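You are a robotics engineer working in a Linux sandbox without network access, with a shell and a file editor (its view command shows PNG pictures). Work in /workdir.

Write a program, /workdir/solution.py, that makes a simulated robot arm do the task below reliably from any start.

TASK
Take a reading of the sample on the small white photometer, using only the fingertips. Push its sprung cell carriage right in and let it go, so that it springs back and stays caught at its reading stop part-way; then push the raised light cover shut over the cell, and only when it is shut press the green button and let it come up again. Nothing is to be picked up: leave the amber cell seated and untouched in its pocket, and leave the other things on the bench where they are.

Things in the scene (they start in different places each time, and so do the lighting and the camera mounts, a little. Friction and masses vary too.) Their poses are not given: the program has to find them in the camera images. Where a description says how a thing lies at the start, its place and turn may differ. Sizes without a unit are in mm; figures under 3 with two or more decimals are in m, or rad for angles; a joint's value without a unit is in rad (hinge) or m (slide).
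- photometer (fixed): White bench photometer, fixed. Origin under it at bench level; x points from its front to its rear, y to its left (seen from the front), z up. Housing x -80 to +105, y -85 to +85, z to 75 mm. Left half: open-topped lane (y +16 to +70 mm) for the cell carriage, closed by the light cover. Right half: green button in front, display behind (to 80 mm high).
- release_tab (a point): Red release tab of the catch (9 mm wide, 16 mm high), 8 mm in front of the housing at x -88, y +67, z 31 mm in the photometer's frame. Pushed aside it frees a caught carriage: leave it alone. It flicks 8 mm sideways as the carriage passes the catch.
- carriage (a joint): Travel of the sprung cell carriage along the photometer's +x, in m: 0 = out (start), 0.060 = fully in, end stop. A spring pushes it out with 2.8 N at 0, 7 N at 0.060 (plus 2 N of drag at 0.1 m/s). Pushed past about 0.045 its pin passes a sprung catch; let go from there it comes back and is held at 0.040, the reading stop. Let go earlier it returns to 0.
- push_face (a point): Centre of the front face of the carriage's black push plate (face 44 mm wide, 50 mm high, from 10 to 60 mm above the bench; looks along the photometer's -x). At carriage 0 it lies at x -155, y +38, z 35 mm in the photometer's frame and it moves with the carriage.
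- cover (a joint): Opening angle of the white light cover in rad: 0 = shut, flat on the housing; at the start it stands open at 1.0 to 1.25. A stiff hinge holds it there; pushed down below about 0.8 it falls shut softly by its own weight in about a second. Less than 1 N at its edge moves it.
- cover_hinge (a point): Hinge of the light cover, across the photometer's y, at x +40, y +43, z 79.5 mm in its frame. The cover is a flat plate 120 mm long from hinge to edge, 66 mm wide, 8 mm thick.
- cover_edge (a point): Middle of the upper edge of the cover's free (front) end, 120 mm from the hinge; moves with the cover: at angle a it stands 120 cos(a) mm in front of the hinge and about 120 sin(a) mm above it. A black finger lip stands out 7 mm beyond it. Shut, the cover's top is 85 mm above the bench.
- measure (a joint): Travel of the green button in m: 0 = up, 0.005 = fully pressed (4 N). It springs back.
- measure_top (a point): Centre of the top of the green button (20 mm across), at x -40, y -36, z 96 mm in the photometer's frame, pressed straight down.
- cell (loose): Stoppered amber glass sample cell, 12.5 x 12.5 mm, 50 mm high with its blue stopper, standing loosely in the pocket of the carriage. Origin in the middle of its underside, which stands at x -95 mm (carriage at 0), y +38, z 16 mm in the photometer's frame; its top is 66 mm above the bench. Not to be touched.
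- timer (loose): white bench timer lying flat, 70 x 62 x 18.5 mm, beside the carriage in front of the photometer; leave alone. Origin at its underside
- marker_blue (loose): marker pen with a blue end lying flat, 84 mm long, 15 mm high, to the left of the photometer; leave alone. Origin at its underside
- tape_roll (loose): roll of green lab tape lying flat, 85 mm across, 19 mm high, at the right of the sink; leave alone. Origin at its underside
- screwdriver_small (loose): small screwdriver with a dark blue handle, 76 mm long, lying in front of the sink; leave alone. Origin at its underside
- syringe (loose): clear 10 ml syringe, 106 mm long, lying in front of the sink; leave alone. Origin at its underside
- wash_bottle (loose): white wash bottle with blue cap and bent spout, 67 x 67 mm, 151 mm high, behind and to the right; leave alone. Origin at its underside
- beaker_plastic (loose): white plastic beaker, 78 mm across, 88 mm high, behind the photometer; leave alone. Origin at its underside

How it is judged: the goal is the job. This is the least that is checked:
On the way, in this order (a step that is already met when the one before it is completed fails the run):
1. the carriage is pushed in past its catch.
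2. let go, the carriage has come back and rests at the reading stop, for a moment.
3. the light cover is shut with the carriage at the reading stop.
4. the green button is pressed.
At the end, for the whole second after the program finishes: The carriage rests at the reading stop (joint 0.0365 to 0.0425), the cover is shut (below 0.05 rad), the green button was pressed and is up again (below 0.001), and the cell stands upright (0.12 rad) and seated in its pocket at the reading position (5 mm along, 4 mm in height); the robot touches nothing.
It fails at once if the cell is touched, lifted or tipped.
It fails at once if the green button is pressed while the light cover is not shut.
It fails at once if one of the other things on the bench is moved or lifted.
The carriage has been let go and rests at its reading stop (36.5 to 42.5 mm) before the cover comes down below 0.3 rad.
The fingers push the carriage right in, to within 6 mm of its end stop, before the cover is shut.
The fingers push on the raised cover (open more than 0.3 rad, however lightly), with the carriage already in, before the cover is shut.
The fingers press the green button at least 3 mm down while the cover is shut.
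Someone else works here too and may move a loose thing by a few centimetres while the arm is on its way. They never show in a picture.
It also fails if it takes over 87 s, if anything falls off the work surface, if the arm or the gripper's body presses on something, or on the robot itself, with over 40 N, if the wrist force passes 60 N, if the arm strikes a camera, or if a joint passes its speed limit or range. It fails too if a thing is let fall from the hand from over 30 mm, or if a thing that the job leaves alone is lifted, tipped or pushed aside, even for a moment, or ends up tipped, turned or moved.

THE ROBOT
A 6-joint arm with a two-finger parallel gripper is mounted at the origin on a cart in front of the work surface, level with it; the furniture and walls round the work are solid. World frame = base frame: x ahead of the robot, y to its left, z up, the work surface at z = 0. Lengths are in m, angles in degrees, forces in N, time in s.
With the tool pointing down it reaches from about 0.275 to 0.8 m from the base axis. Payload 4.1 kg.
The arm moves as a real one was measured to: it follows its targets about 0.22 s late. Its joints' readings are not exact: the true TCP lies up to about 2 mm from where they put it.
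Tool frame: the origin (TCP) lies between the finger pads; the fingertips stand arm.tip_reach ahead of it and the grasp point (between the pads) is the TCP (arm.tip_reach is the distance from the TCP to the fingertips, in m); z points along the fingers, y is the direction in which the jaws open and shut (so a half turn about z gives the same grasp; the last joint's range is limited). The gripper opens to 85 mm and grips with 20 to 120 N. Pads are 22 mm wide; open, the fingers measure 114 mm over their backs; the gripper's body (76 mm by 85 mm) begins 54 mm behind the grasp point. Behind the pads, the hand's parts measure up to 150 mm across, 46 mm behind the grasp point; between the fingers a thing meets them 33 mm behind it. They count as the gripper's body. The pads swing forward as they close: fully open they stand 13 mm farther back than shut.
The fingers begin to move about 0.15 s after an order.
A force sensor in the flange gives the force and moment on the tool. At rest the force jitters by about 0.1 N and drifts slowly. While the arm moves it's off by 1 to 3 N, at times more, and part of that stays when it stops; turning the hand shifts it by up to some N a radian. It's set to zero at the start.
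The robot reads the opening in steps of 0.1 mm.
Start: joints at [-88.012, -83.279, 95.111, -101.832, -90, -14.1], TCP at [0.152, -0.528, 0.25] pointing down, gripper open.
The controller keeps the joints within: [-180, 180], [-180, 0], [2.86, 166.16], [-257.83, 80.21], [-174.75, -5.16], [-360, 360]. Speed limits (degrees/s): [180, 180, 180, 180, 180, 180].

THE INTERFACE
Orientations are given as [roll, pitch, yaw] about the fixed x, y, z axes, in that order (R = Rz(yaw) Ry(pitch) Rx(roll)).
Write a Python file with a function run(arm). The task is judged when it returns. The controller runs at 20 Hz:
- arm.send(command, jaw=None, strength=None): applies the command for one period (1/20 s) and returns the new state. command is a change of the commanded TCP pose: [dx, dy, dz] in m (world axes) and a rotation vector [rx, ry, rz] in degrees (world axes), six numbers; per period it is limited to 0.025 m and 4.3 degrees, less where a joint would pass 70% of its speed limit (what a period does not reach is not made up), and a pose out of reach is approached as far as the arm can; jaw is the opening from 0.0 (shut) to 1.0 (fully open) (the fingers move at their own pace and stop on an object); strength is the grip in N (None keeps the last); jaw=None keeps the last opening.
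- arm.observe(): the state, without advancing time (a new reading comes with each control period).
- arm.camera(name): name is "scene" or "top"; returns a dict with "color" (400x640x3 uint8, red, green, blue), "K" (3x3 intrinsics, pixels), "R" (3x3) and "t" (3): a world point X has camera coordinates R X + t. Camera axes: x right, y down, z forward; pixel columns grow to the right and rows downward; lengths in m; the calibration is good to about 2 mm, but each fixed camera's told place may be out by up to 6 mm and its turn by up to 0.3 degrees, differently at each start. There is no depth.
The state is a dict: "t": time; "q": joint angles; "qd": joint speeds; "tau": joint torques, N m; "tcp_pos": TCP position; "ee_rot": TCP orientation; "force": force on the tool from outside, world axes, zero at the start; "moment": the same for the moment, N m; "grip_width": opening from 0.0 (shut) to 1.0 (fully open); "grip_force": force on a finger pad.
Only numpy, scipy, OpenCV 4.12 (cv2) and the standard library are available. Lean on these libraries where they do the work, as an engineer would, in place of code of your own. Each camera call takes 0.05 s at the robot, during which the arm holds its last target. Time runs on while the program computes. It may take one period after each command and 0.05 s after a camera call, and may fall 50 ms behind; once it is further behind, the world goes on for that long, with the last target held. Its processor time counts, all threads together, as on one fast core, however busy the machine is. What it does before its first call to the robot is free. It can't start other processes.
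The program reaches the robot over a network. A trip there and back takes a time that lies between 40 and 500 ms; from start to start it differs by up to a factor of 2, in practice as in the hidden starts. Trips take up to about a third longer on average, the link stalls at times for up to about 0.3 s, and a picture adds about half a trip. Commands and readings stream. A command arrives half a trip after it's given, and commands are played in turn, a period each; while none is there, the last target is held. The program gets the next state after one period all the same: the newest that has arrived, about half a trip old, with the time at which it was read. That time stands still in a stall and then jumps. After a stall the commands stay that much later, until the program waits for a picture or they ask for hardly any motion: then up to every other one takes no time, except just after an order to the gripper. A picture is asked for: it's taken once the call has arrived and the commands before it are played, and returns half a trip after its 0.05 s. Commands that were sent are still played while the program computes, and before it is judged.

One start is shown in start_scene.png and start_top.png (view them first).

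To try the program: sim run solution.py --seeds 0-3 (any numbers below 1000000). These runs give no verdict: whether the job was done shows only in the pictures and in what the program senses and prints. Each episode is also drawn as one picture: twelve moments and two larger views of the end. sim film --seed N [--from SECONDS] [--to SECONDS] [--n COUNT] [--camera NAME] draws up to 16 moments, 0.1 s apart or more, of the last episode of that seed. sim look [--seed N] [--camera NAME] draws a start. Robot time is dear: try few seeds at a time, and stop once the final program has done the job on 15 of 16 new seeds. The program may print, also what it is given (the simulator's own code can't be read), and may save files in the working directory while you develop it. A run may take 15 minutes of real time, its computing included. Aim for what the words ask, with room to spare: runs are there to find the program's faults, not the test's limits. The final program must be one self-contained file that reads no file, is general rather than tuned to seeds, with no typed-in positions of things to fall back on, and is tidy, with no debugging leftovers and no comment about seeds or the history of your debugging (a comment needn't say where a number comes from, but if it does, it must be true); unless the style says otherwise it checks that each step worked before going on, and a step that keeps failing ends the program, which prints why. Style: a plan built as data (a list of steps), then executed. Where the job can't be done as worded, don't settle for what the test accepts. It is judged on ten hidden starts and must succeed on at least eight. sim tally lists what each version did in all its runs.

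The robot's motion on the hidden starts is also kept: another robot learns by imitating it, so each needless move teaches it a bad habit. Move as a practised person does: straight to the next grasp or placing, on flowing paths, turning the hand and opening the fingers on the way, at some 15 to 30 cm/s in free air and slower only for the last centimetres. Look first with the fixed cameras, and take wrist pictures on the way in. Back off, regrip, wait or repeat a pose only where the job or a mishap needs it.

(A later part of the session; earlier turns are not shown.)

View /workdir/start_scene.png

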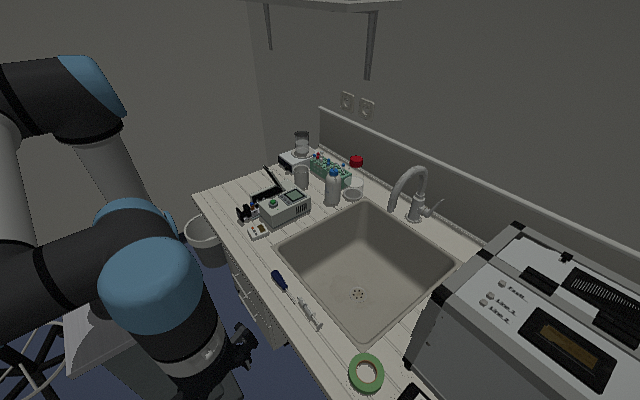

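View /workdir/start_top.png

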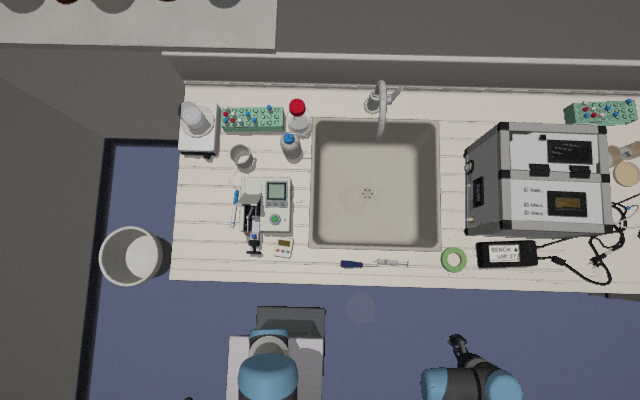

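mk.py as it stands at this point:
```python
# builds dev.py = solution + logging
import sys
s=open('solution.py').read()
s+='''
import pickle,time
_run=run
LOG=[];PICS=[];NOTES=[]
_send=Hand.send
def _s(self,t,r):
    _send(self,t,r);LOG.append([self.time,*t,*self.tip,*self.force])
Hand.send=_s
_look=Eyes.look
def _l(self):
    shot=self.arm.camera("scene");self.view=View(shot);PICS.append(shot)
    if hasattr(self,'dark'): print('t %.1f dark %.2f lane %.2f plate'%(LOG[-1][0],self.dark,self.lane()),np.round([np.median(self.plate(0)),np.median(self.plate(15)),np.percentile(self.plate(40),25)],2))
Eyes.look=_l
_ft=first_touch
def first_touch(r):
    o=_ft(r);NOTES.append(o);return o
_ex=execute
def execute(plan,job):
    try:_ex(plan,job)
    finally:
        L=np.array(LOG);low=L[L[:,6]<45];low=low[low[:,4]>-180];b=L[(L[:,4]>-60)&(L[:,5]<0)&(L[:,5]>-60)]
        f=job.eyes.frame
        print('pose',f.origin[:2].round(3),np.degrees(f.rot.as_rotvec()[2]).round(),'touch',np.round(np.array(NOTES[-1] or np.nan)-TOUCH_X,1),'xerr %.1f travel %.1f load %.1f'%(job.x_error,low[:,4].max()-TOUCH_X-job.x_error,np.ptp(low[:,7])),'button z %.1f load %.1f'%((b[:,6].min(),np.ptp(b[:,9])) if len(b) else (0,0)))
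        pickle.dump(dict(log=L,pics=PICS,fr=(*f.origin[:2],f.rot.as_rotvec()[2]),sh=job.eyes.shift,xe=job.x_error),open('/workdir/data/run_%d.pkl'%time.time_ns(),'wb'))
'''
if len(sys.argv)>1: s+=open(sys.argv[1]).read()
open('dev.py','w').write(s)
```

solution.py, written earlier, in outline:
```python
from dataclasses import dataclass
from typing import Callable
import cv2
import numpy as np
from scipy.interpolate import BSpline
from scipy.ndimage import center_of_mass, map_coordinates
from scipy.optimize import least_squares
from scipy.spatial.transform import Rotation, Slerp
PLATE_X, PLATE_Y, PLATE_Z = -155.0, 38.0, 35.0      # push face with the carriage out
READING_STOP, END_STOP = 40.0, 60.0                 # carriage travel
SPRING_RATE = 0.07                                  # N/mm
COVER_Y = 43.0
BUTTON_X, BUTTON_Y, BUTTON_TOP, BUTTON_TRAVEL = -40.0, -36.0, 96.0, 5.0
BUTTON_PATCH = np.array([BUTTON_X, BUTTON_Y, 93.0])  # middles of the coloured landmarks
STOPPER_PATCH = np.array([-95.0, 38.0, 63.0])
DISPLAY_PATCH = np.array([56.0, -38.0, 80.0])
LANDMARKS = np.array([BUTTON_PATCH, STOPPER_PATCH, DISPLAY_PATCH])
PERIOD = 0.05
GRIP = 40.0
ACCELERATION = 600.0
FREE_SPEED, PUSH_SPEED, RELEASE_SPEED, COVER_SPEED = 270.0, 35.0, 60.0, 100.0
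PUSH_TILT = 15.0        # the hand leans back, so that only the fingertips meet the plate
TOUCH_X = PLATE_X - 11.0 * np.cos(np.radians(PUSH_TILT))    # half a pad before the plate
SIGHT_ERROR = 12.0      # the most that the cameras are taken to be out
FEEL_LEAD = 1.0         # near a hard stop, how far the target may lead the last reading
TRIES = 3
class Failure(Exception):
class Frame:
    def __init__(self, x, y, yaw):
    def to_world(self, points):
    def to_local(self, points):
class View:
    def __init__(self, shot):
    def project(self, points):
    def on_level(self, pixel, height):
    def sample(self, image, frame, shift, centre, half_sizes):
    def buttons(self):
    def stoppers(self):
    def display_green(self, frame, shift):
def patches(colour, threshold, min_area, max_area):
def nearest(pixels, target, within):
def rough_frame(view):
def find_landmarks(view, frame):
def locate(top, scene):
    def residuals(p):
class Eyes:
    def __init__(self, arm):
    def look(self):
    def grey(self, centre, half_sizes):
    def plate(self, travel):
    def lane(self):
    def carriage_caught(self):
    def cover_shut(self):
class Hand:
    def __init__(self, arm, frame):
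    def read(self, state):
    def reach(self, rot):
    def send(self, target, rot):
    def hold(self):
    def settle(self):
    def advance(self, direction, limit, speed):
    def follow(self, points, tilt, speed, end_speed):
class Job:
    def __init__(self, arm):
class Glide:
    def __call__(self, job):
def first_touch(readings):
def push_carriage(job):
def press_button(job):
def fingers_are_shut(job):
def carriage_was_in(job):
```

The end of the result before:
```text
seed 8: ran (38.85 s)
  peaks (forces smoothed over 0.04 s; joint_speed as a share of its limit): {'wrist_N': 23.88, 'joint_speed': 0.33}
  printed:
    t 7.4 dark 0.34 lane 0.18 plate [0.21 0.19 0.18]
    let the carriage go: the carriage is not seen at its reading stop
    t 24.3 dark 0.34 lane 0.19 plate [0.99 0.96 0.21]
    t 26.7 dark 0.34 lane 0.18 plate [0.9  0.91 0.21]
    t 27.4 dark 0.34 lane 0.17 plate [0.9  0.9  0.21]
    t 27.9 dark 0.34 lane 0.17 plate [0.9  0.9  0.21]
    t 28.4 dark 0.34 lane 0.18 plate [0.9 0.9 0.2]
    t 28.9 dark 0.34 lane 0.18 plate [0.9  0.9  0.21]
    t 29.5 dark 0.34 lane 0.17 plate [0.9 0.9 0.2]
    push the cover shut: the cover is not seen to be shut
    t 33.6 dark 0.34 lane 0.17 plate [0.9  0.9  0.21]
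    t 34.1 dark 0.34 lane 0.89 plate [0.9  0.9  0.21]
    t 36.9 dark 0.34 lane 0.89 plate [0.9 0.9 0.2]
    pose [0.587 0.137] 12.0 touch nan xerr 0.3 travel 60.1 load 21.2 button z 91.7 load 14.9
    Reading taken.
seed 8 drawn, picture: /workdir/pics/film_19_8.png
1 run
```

```bash
cd /workdir; python3 mk.py; sim run dev.py --seeds 100-104 | grep -v drawn
cat > t7.py <<'E'
from solution import *
import pickle,glob
T=[]
for f in sorted(glob.glob('data/run*.pkl'))[-5:]:
  d=pickle.load(open(f,'rb'));fr=Frame(*d['fr']);row=[]
  for c in [d['pics'][i] for i in (0,1,2,-2,-1)]:
    p=View(c).project(fr.to_world([-40,0,90])).astype(int)
    row.append(cv2.resize(c['color'][p[1]-40:p[1]+40,p[0]-48:p[0]+48,::-1],None,fx=4,fy=4,interpolation=cv2.INTER_CUBIC))
  T.append(np.hstack(row))
cv2.imwrite('z.png',np.vstack(T))
E
python3 t7.py
```

View /workdir/z.png

```text
seed 100: ran (16.22 s)
  peaks (forces smoothed over 0.04 s; joint_speed as a share of its limit): {'wrist_N': 12.73, 'joint_speed': 0.31}
  printed:
    t 9.0 dark 0.21 lane 0.02 plate [1.01 1.01 0.05]
    t 11.1 dark 0.21 lane 0.03 plate [1.02 1.01 0.05]
    t 11.6 dark 0.21 lane 0.96 plate [1.01 1.01 0.05]
    t 14.3 dark 0.21 lane 0.96 plate [1.02 1.01 0.05]
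    pose [0.627 0.061] -20.0 touch [-2.5 -0.7] xerr -1.6 travel 57.7 load 9.5 button z 91.7 load 13.1
    Reading taken.
seed 101: ran (17.06 s)
  peaks (forces smoothed over 0.04 s; joint_speed as a share of its limit): {'wrist_N': 13.57, 'joint_speed': 0.34}
  printed:
    t 9.3 dark 0.18 lane 0.03 plate [0.6  0.75 0.03]
    t 11.6 dark 0.18 lane 0.07 plate [0.6  0.6  0.03]
    t 12.2 dark 0.18 lane 0.61 plate [0.6  0.6  0.03]
    t 15.1 dark 0.18 lane 0.61 plate [0.6  0.6  0.05]
    pose [0.633 0.098] 4.0 touch [2.5 4.4] xerr 3.5 travel 57.8 load 8.6 button z 91.8 load 13.1
    Reading taken.
seed 102: ran (16.77 s)
  peaks (forces smoothed over 0.04 s; joint_speed as a share of its limit): {'wrist_N': 13.43, 'joint_speed': 0.32}
  printed:
    t 9.5 dark 0.16 lane 0.04 plate [1.   1.   0.03]
    t 11.7 dark 0.16 lane 1.12 plate [1.   1.   0.02]
    t 14.7 dark 0.16 lane 1.12 plate [1.   1.   0.02]
    pose [0.622 0.173] -9.0 touch [-0.4  1.2] xerr 0.4 travel 57.8 load 8.6 button z 91.7 load 12.9
    Reading taken.
seed 103: ran (17.02 s)
  peaks (forces smoothed over 0.04 s; joint_speed as a share of its limit): {'wrist_N': 13.5, 'joint_speed': 0.34}
  printed:
    t 9.1 dark 0.17 lane 0.02 plate [1.01 1.01 0.05]
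    t 11.3 dark 0.17 lane 0.02 plate [1.01 1.02 0.05]
    t 11.9 dark 0.17 lane 0.88 plate [1.01 1.02 0.06]
    t 14.9 dark 0.17 lane 0.88 plate [1.01 1.02 0.06]
    pose [0.617 0.15 ] 16.0 touch [-1.3  0.3] xerr -0.5 travel 57.8 load 10.2 button z 91.7 load 12.9
    Reading taken.
seed 104: ran (17.39 s)
  peaks (forces smoothed over 0.04 s; joint_speed as a share of its limit): {'wrist_N': 14.04, 'joint_speed': 0.33}
  printed:
    t 9.5 dark 0.25 lane 0.03 plate [0.88 0.81 0.06]
    t 11.7 dark 0.25 lane 0.06 plate [0.97 1.01 0.06]
    t 12.3 dark 0.25 lane 0.53 plate [0.97 1.01 0.08]
    t 15.3 dark 0.25 lane 0.54 plate [0.96 1.02 0.07]
    pose [0.582 0.118] -16.0 touch [5.4 7. ] xerr 6.2 travel 57.8 load 9.2 button z 91.7 load 14.5
    Reading taken.
5 run
```

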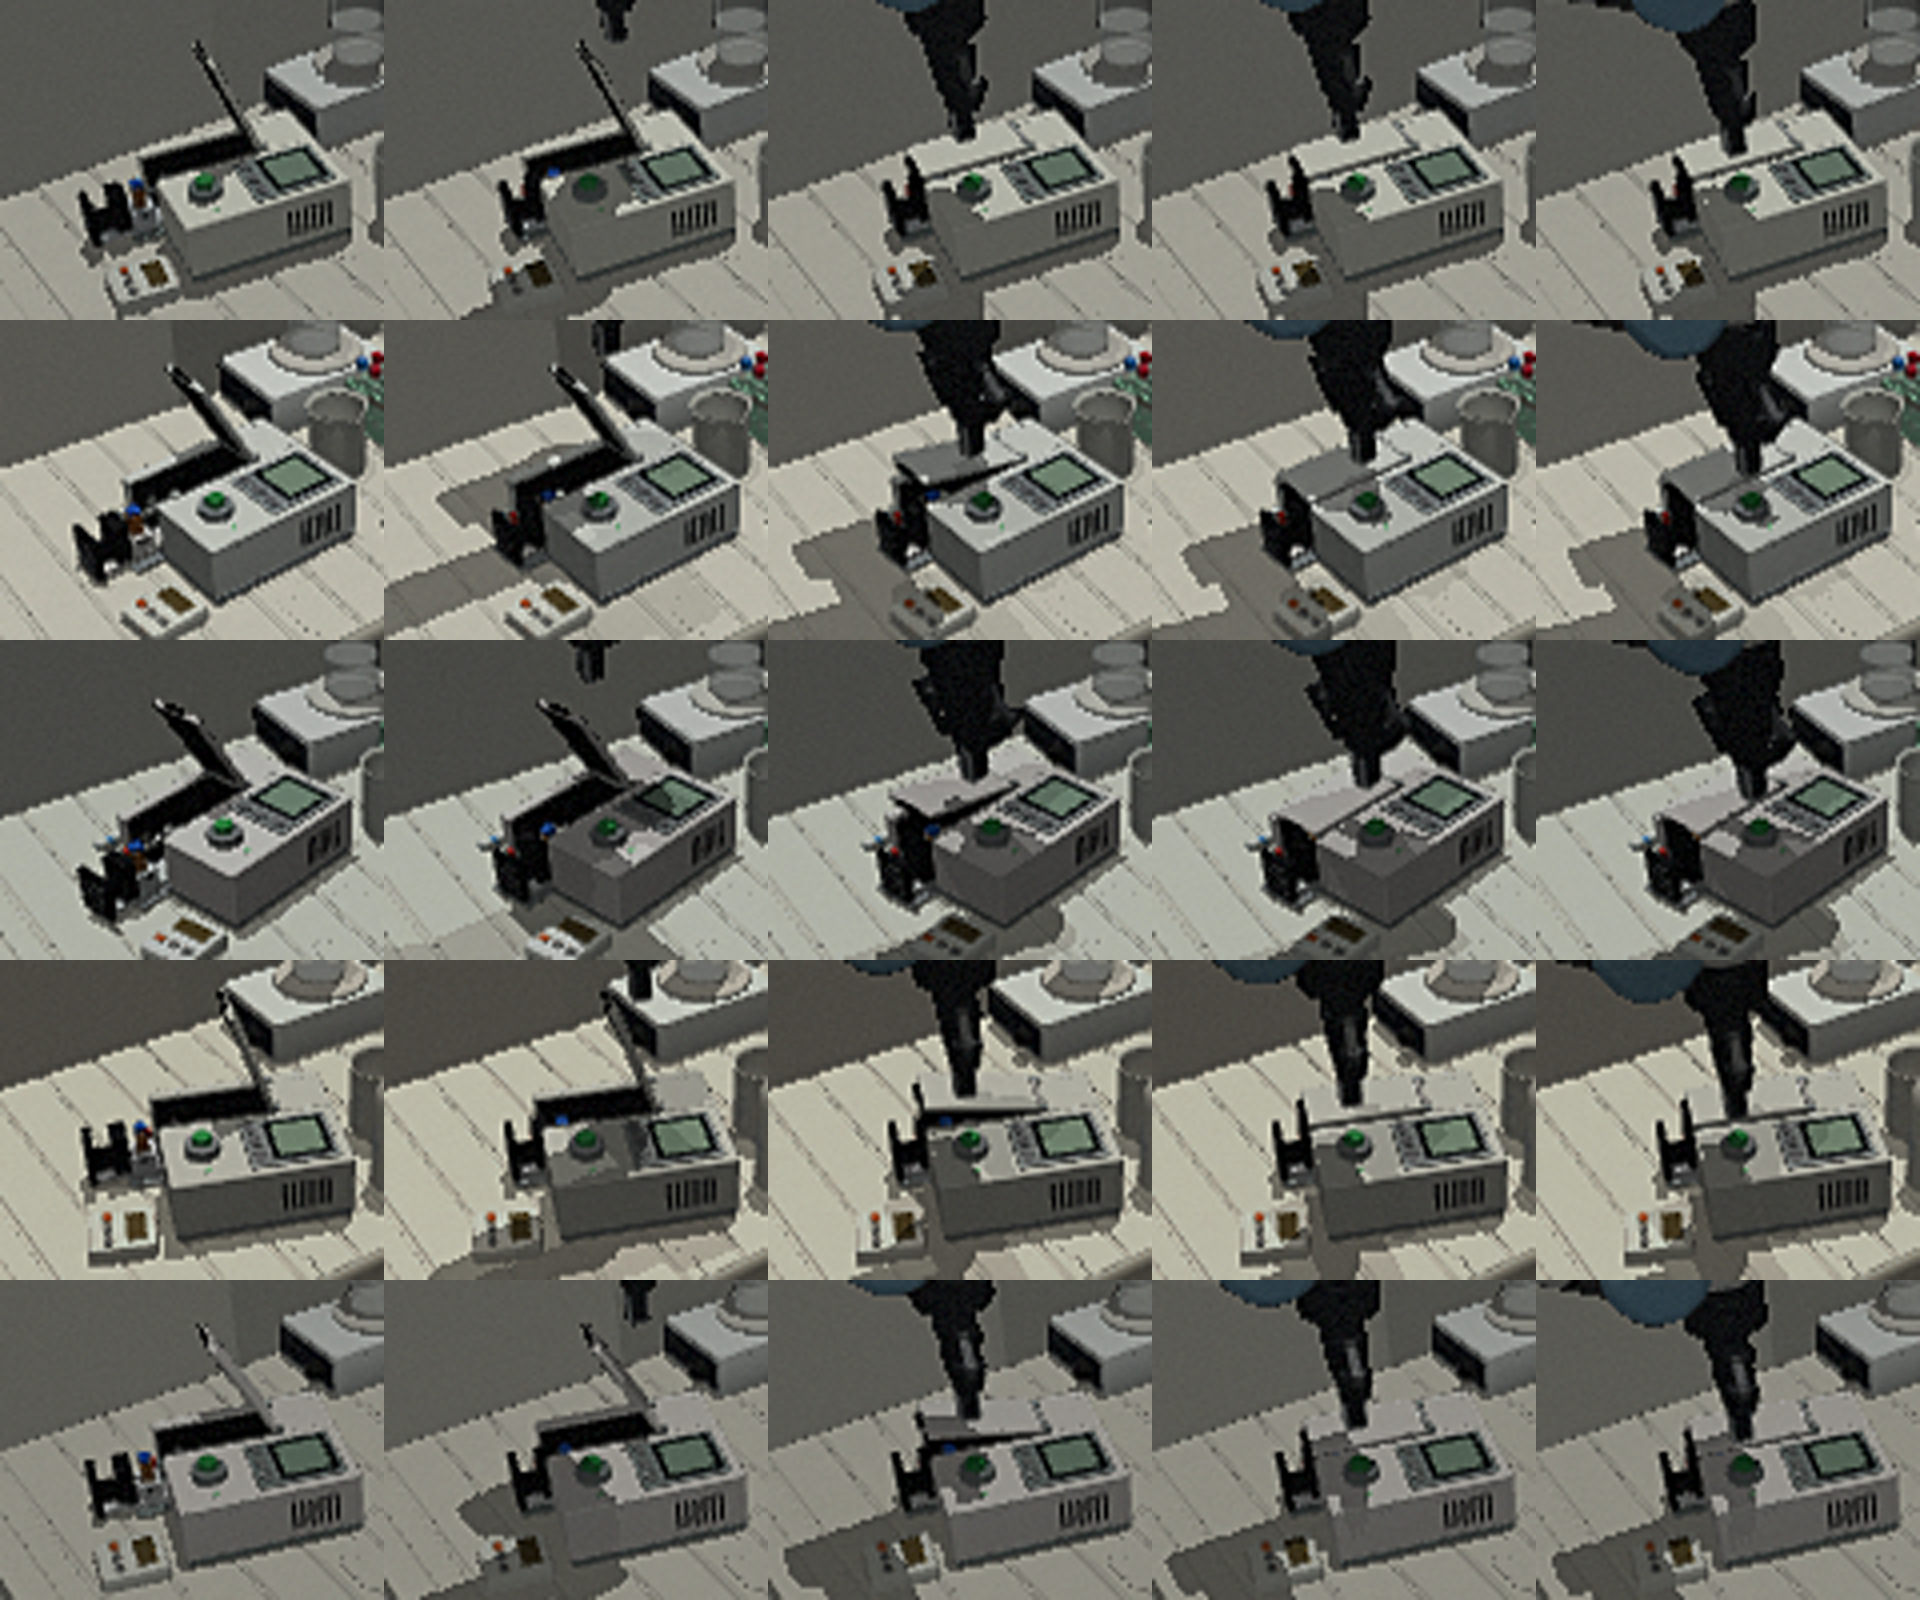

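```bash
cd /workdir; sim run solution.py --seeds 200-207 | grep -v -e printed: ; sim run solution.py --seeds 208-215 | grep -v -e printed: ; sim tally; awk 'length>100' solution.py; sed -n '300,480p' solution.py
```

```text
seed 200: ran (17.94 s)
  peaks (forces smoothed over 0.04 s; joint_speed as a share of its limit): {'wrist_N': 13.6, 'joint_speed': 0.31}
    Reading taken.
seed 201: ran (18.62 s)
  peaks (forces smoothed over 0.04 s; joint_speed as a share of its limit): {'wrist_N': 14.46, 'joint_speed': 0.33}
    Reading taken.
seed 202: ran (17.07 s)
  peaks (forces smoothed over 0.04 s; joint_speed as a share of its limit): {'wrist_N': 14.3, 'joint_speed': 0.33}
    Reading taken.
seed 203: ran (17.65 s)
  peaks (forces smoothed over 0.04 s; joint_speed as a share of its limit): {'wrist_N': 14.62, 'joint_speed': 0.32}
    Reading taken.
seed 204: ran (16.56 s)
  peaks (forces smoothed over 0.04 s; joint_speed as a share of its limit): {'wrist_N': 12.86, 'joint_speed': 0.32}
    Reading taken.
seed 205: ran (17.28 s)
  peaks (forces smoothed over 0.04 s; joint_speed as a share of its limit): {'wrist_N': 14.82, 'joint_speed': 0.32}
    Reading taken.
seed 206: ran (16.38 s)
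  peaks (forces smoothed over 0.04 s; joint_speed as a share of its limit): {'wrist_N': 13.75, 'joint_speed': 0.34}
    Reading taken.
seed 207: ran (16.92 s)
  peaks (forces smoothed over 0.04 s; joint_speed as a share of its limit): {'wrist_N': 13.11, 'joint_speed': 0.33}
    Reading taken.
seed 200 drawn, picture: /workdir/pics/film_32_200.png
seed 201 drawn, picture: /workdir/pics/film_32_201.png
seed 202 drawn, picture: /workdir/pics/film_32_202.png
seed 203 drawn, picture: /workdir/pics/film_32_203.png
seed 204 drawn, picture: /workdir/pics/film_32_204.png
seed 205 drawn, picture: /workdir/pics/film_32_205.png
seed 206 drawn, picture: /workdir/pics/film_32_206.png
seed 207 drawn, picture: /workdir/pics/film_32_207.png
8 run
seed 208: ran (16.42 s)
  peaks (forces smoothed over 0.04 s; joint_speed as a share of its limit): {'wrist_N': 14.41, 'joint_speed': 0.33}
    Reading taken.
seed 209: ran (17.43 s)
  peaks (forces smoothed over 0.04 s; joint_speed as a share of its limit): {'wrist_N': 13.73, 'joint_speed': 0.31}
    Reading taken.
seed 210: ran (16.38 s)
  peaks (forces smoothed over 0.04 s; joint_speed as a share of its limit): {'wrist_N': 12.78, 'joint_speed': 0.34}
    Reading taken.
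seed 211: ran (16.96 s)
  peaks (forces smoothed over 0.04 s; joint_speed as a share of its limit): {'wrist_N': 13.68, 'joint_speed': 0.34}
    Reading taken.
seed 212: ran (17.85 s)
  peaks (forces smoothed over 0.04 s; joint_speed as a share of its limit): {'wrist_N': 12.96, 'joint_speed': 0.33}
    Reading taken.
seed 213: ran (18.53 s)
  peaks (forces smoothed over 0.04 s; joint_speed as a share of its limit): {'wrist_N': 12.75, 'joint_speed': 0.32}
    Reading taken.
seed 214: ran (17.83 s)
  peaks (forces smoothed over 0.04 s; joint_speed as a share of its limit): {'wrist_N': 13.36, 'joint_speed': 0.33}
    Reading taken.
seed 215: ran (16.74 s)
  peaks (forces smoothed over 0.04 s; joint_speed as a share of its limit): {'wrist_N': 13.87, 'joint_speed': 0.34}
    Reading taken.
seed 208 drawn, picture: /workdir/pics/film_40_208.png
seed 209 drawn, picture: /workdir/pics/film_40_209.png
seed 210 drawn, picture: /workdir/pics/film_40_210.png
seed 211 drawn, picture: /workdir/pics/film_40_211.png
seed 212 drawn, picture: /workdir/pics/film_40_212.png
seed 213 drawn, picture: /workdir/pics/film_40_213.png
seed 214 drawn, picture: /workdir/pics/film_40_214.png
seed 215 drawn, picture: /workdir/pics/film_40_215.png
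8 run
version 1, cap.py: 4 runs, on seeds 0-3; peak wrist force 0 N, highest fall 0 mm, largest shift of a thing to be left alone 2 mm
version 2, cap.py: 8 runs, on seeds 4-11; peak wrist force 0 N, highest fall 0 mm, largest shift of a thing to be left alone 2 mm
version 3, probe.py: 2 runs, on seeds 0-1; peak wrist force 41 N, highest fall 0 mm, largest shift of a thing to be left alone 2 mm
version 4, dev.py: 4 runs, on seeds 2-5; peak wrist force 15 N, highest fall 0 mm, largest shift of a thing to be left alone 2 mm
version 5, dev.py: 1 runs, on seeds 8; peak wrist force 24 N, highest fall 0 mm, largest shift of a thing to be left alone 2 mm
version 6, dev.py: 5 runs, on seeds 100-104; peak wrist force 14 N, highest fall 0 mm, largest shift of a thing to be left alone 2 mm
version 7, solution.py as it stands: 16 runs, on seeds 200-215; peak wrist force 15 N, highest fall 0 mm, largest shift of a thing to be left alone 2 mm
class Glide:
    """A move through free air, or against a load too light to matter."""
    points: list
    tilt: float = 0.0
    speed: float = FREE_SPEED
    end_speed: float = 0.0

    def __call__(self, job):
        points = np.add(self.points, [job.x_error, 0, 0])
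        job.hand.follow(points, self.tilt, self.speed, self.end_speed)


def first_touch(readings):
    """Bounds on the x at which the spring's preload set in, from (x, load) readings, or None."""
    x, load = np.reshape([r for r in readings if abs(r[0] - TOUCH_X) < 22], (-1, 2)).T
    fits = []
    for i in range(3, len(x) - 3):
        free, loaded = load[:i], load[i:] - SPRING_RATE * (x[i:] - x[i])
        misfit = free.var() * len(free) + loaded.var() * len(loaded)
        fits.append((misfit, loaded.mean() - free.mean(), x[i - 1], x[i]))
    if not fits:
        return None
    least, rise, early, late = min(fits)
    if rise < 2.0 or late < TOUCH_X - SIGHT_ERROR or early > TOUCH_X + SIGHT_ERROR:
        return None
    plausible = [fit for fit in fits if fit[0] < least + 4.0]
    return plausible[0][2], plausible[-1][3]


def push_carriage(job):
    """Push the carriage right in.

    The end stop is hard and the readings come late, so the stop's place is reckoned from the
    first touch on the plate. Where that leaves doubt, the fingers feel their way on to the stop.
    """
    hand, forward = job.hand, np.array([1.0, 0.0, 0.0])
    readings, touch = [], None
    job.carriage_in = False
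    deadline = hand.time + 20
    while hand.time < deadline:
        x, load = hand.tip[0], -hand.force[0]
        if hand.tip[2] < PLATE_Z + 15 and (not readings or x > readings[-1][0]):
            readings.append((x, load))
            if TOUCH_X < x < TOUCH_X + 25:
                touch = first_touch(readings)
        early, late = touch or (TOUCH_X - SIGHT_ERROR, TOUCH_X + SIGHT_ERROR)
        blocked = len(readings) > 5 and load - np.median([r[1] for r in readings[:5]]) > 16
        if blocked or (readings and x > late + END_STOP - 3.5):
            job.carriage_in = (blocked or touch is not None) and x > early + END_STOP - 4
            if job.carriage_in:
                job.x_error = (x - END_STOP if blocked else (early + late) / 2) - TOUCH_X
            return
        hand.advance(forward, max(early + END_STOP - 1, x + FEEL_LEAD), PUSH_SPEED)


def press_button(job):
    """Come down on the button and feel for the end of its travel."""
    hand, down = job.hand, np.array([0.0, 0.0, -1.0])
    bottom = BUTTON_TOP - BUTTON_TRAVEL
    free_loads = [hand.force[2]]
    job.button_down = False
    deadline = hand.time + 12
    while hand.time < deadline and hand.tip[2] > bottom - 4:
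        z, load = hand.tip[2], hand.force[2]
        if z > BUTTON_TOP + 4:
            free_loads.append(load)
        if load - np.median(free_loads) > 8:
            job.button_down = abs(z - bottom) < 3.5
            return
        speed = np.interp(hand.target[2], [BUTTON_TOP + 4, BUTTON_TOP + 25], [30, 120])
        hand.advance(down, -min(bottom + 1, z - FEEL_LEAD), speed)


# ---------------------------------------------------------------- checking

def fingers_are_shut(job):
    return job.hand.opening < 0.05


def carriage_was_in(job):
    return job.carriage_in


def carriage_is_caught(job):
    job.eyes.look()
    return job.eyes.carriage_caught()


def cover_is_shut(job):
    """Watch while the cover falls."""
    for _ in range(6):
        job.eyes.look()
        if job.eyes.cover_shut():
            return True
        for _ in range(4):
            job.hand.hold()
    return False


def button_was_down(job):
    return job.button_down


def all_is_at_rest(job):
    job.eyes.look()
    return job.hand.settle() and job.eyes.carriage_caught() and job.eyes.cover_shut()


# ---------------------------------------------------------------- the plan

@dataclass(frozen=True)
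class Step:
    name: str
    moves: list
    check: Callable
    complaint: str
    way_back: tuple = ()    # moves that come before another try
    steps_back: int = 0     # how many earlier steps that try repeats


BEFORE_PLATE = (TOUCH_X - 22, PLATE_Y, PLATE_Z)
BEHIND_COVER = (36, COVER_Y, 182)
OVER_BUTTON = (BUTTON_X, BUTTON_Y, 138)
OVER_COVER = [(-105, COVER_Y, 160), (-30, COVER_Y, 228), (40, COVER_Y, 228)]

PLAN = [
    Step("bring the shut fingers to the push plate",
         [Glide([(TOUCH_X - 55, PLATE_Y - 70, 70), (TOUCH_X - 48, PLATE_Y, PLATE_Z), BEFORE_PLATE],
                PUSH_TILT, end_speed=PUSH_SPEED)],
         fingers_are_shut, "the fingers have not shut"),
    Step("push the carriage right in",
         [push_carriage],
         carriage_was_in, "the carriage did not reach the end of its travel",
         way_back=(Glide([BEFORE_PLATE], PUSH_TILT, RELEASE_SPEED),)),
    Step("let the carriage go",
         [Glide([(TOUCH_X + READING_STOP - 4, PLATE_Y, PLATE_Z)], PUSH_TILT,
                RELEASE_SPEED, end_speed=RELEASE_SPEED),
          Glide([(TOUCH_X + READING_STOP - 22, PLATE_Y, PLATE_Z), *OVER_COVER, BEHIND_COVER])],
         carriage_is_caught, "the carriage is not seen at its reading stop",
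         way_back=(Glide([*OVER_COVER[::-1], (TOUCH_X - 26, PLATE_Y, 110), BEFORE_PLATE],
                         PUSH_TILT),),
         steps_back=1),
    Step("push the cover shut",
         [Glide([(0, COVER_Y, 178), (-38, COVER_Y, 143), (BUTTON_X, 5, 142), OVER_BUTTON],
                speed=COVER_SPEED)],
         cover_is_shut, "the cover is not seen to be shut",
         way_back=(Glide([(BUTTON_X, BUTTON_Y, 225), OVER_COVER[-1], BEHIND_COVER]),)),
    Step("press the button",
         [press_button],
         button_was_down, "the end of the button's travel was not felt where it should be",
         way_back=(Glide([OVER_BUTTON]),)),
    Step("let the button up",
         [Glide([OVER_BUTTON], speed=150)],
         all_is_at_rest, "the fingers are not clear, or the carriage or the cover has moved"),
]


def execute(plan, job):
    failures = [0] * len(plan)
    index = 0
    while index < len(plan):
        step = plan[index]
        for move in step.moves:
            move(job)
        if step.check(job):
            index += 1
            continue
        print(f"{step.name}: {step.complaint}")
        failures[index] += 1
        for move in step.way_back:
            move(job)
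        if not job.hand.settle():
            raise Failure(f"the hand is held up after trying to {step.name}")
        if failures[index] == TRIES:
            raise Failure(f"could not {step.name} in {TRIES} tries: {step.complaint}")
        index -= step.steps_back


def run(arm):
    try:
        execute(PLAN, Job(arm))
```

```bash
cd /workdir; python3 - <<'E'
import cv2,glob,numpy as np
T=[cv2.resize(cv2.imread(f)[820:940,775:935],None,fx=3,fy=3,interpolation=cv2.INTER_CUBIC) for f in sorted(glob.glob('pics/film_*_2[01][0-9].png'))]
cv2.imwrite('z.png',np.vstack([np.hstack(T[i:i+4]) for i in range(0,16,4)]))
E
```

View /workdir/z.png

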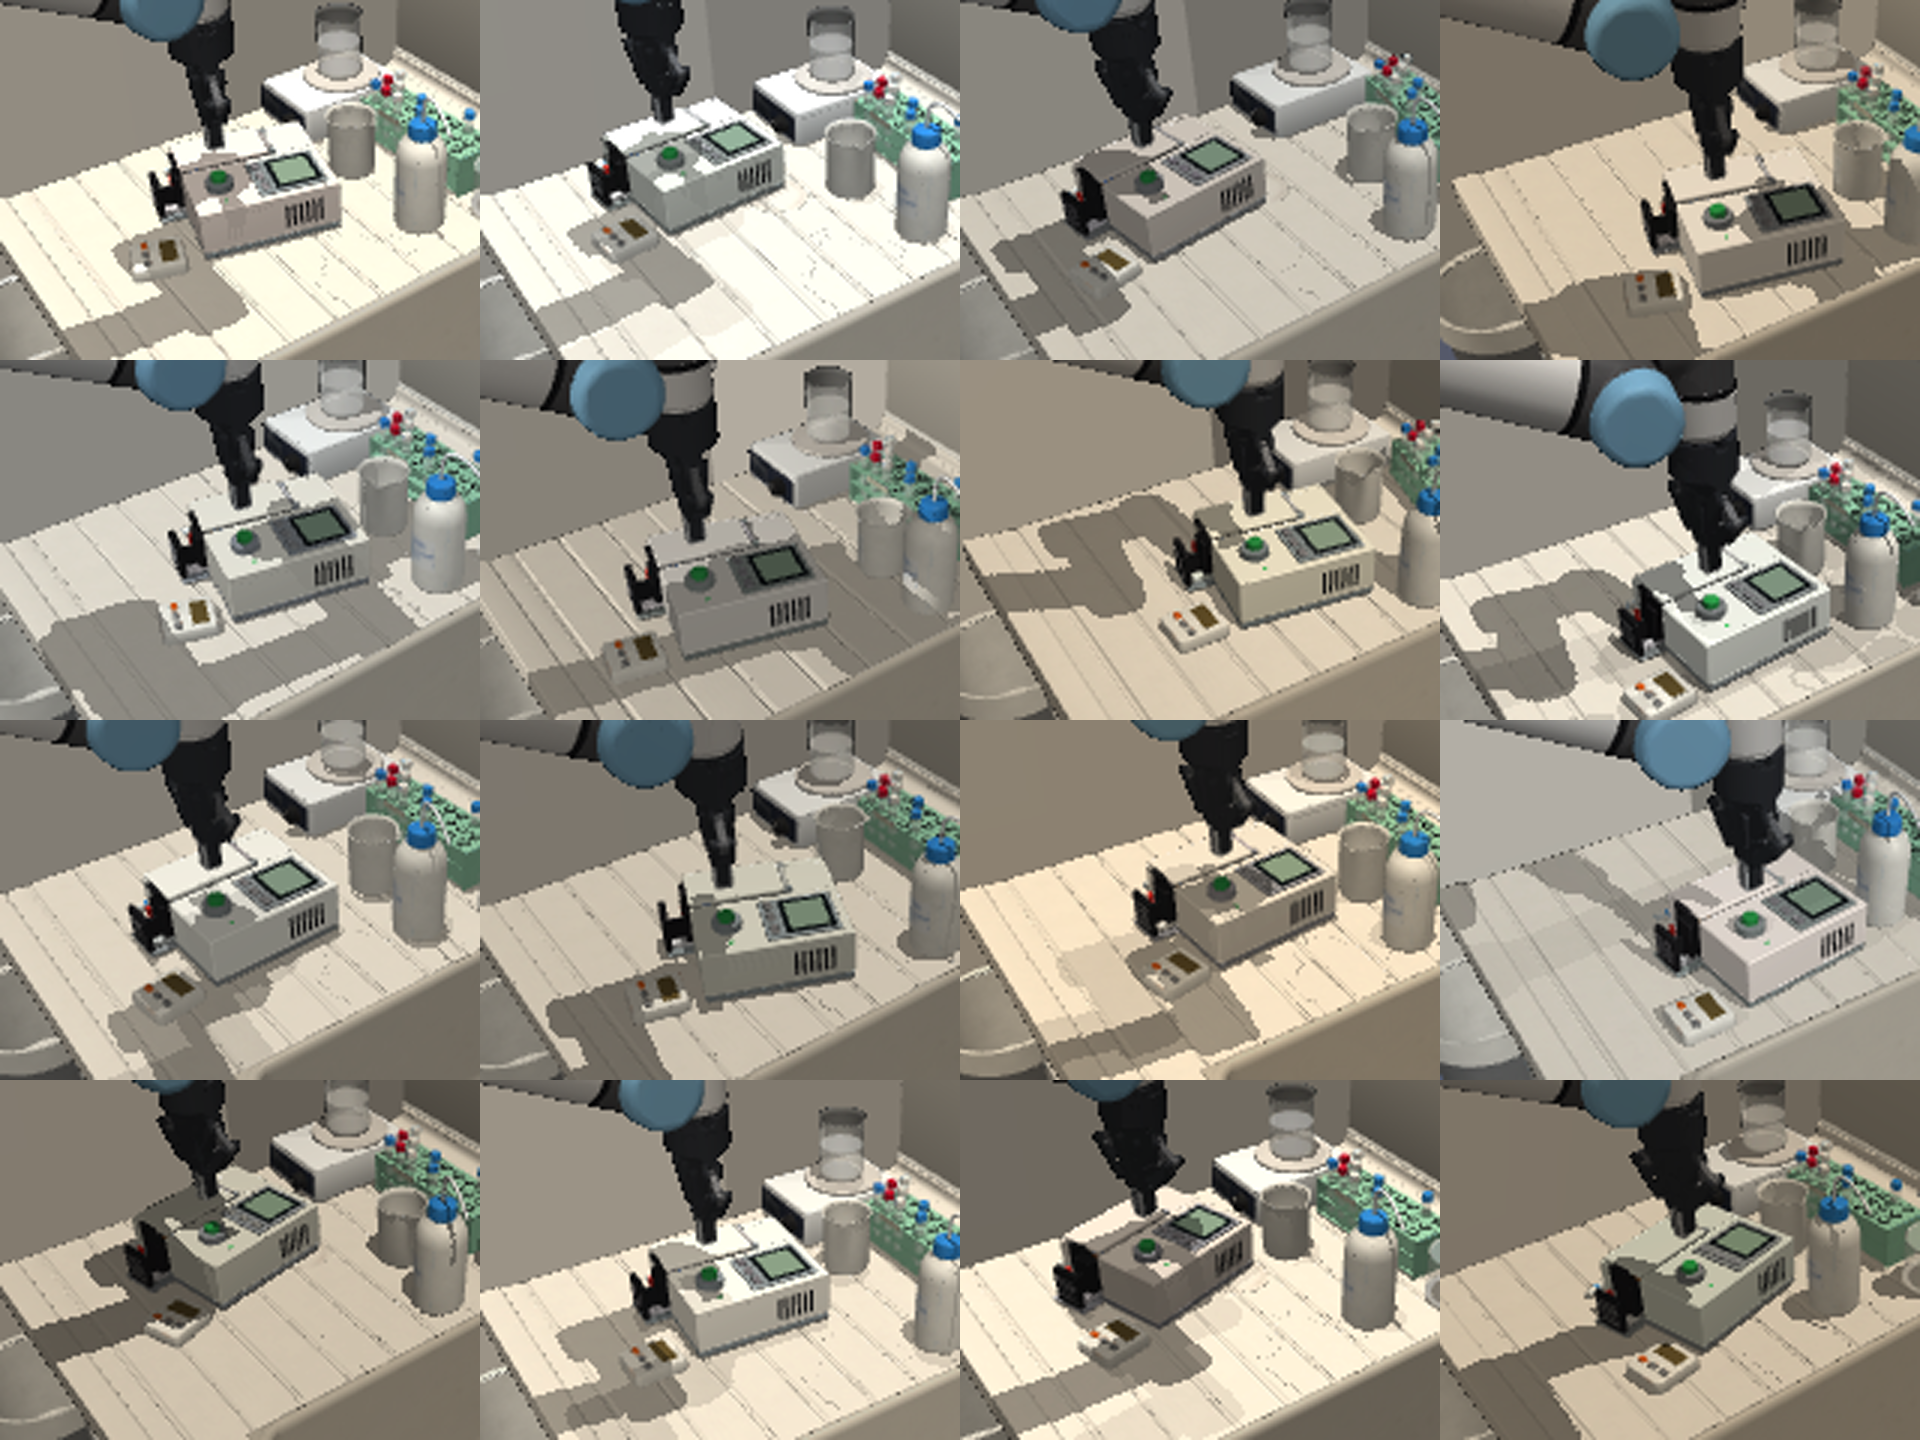

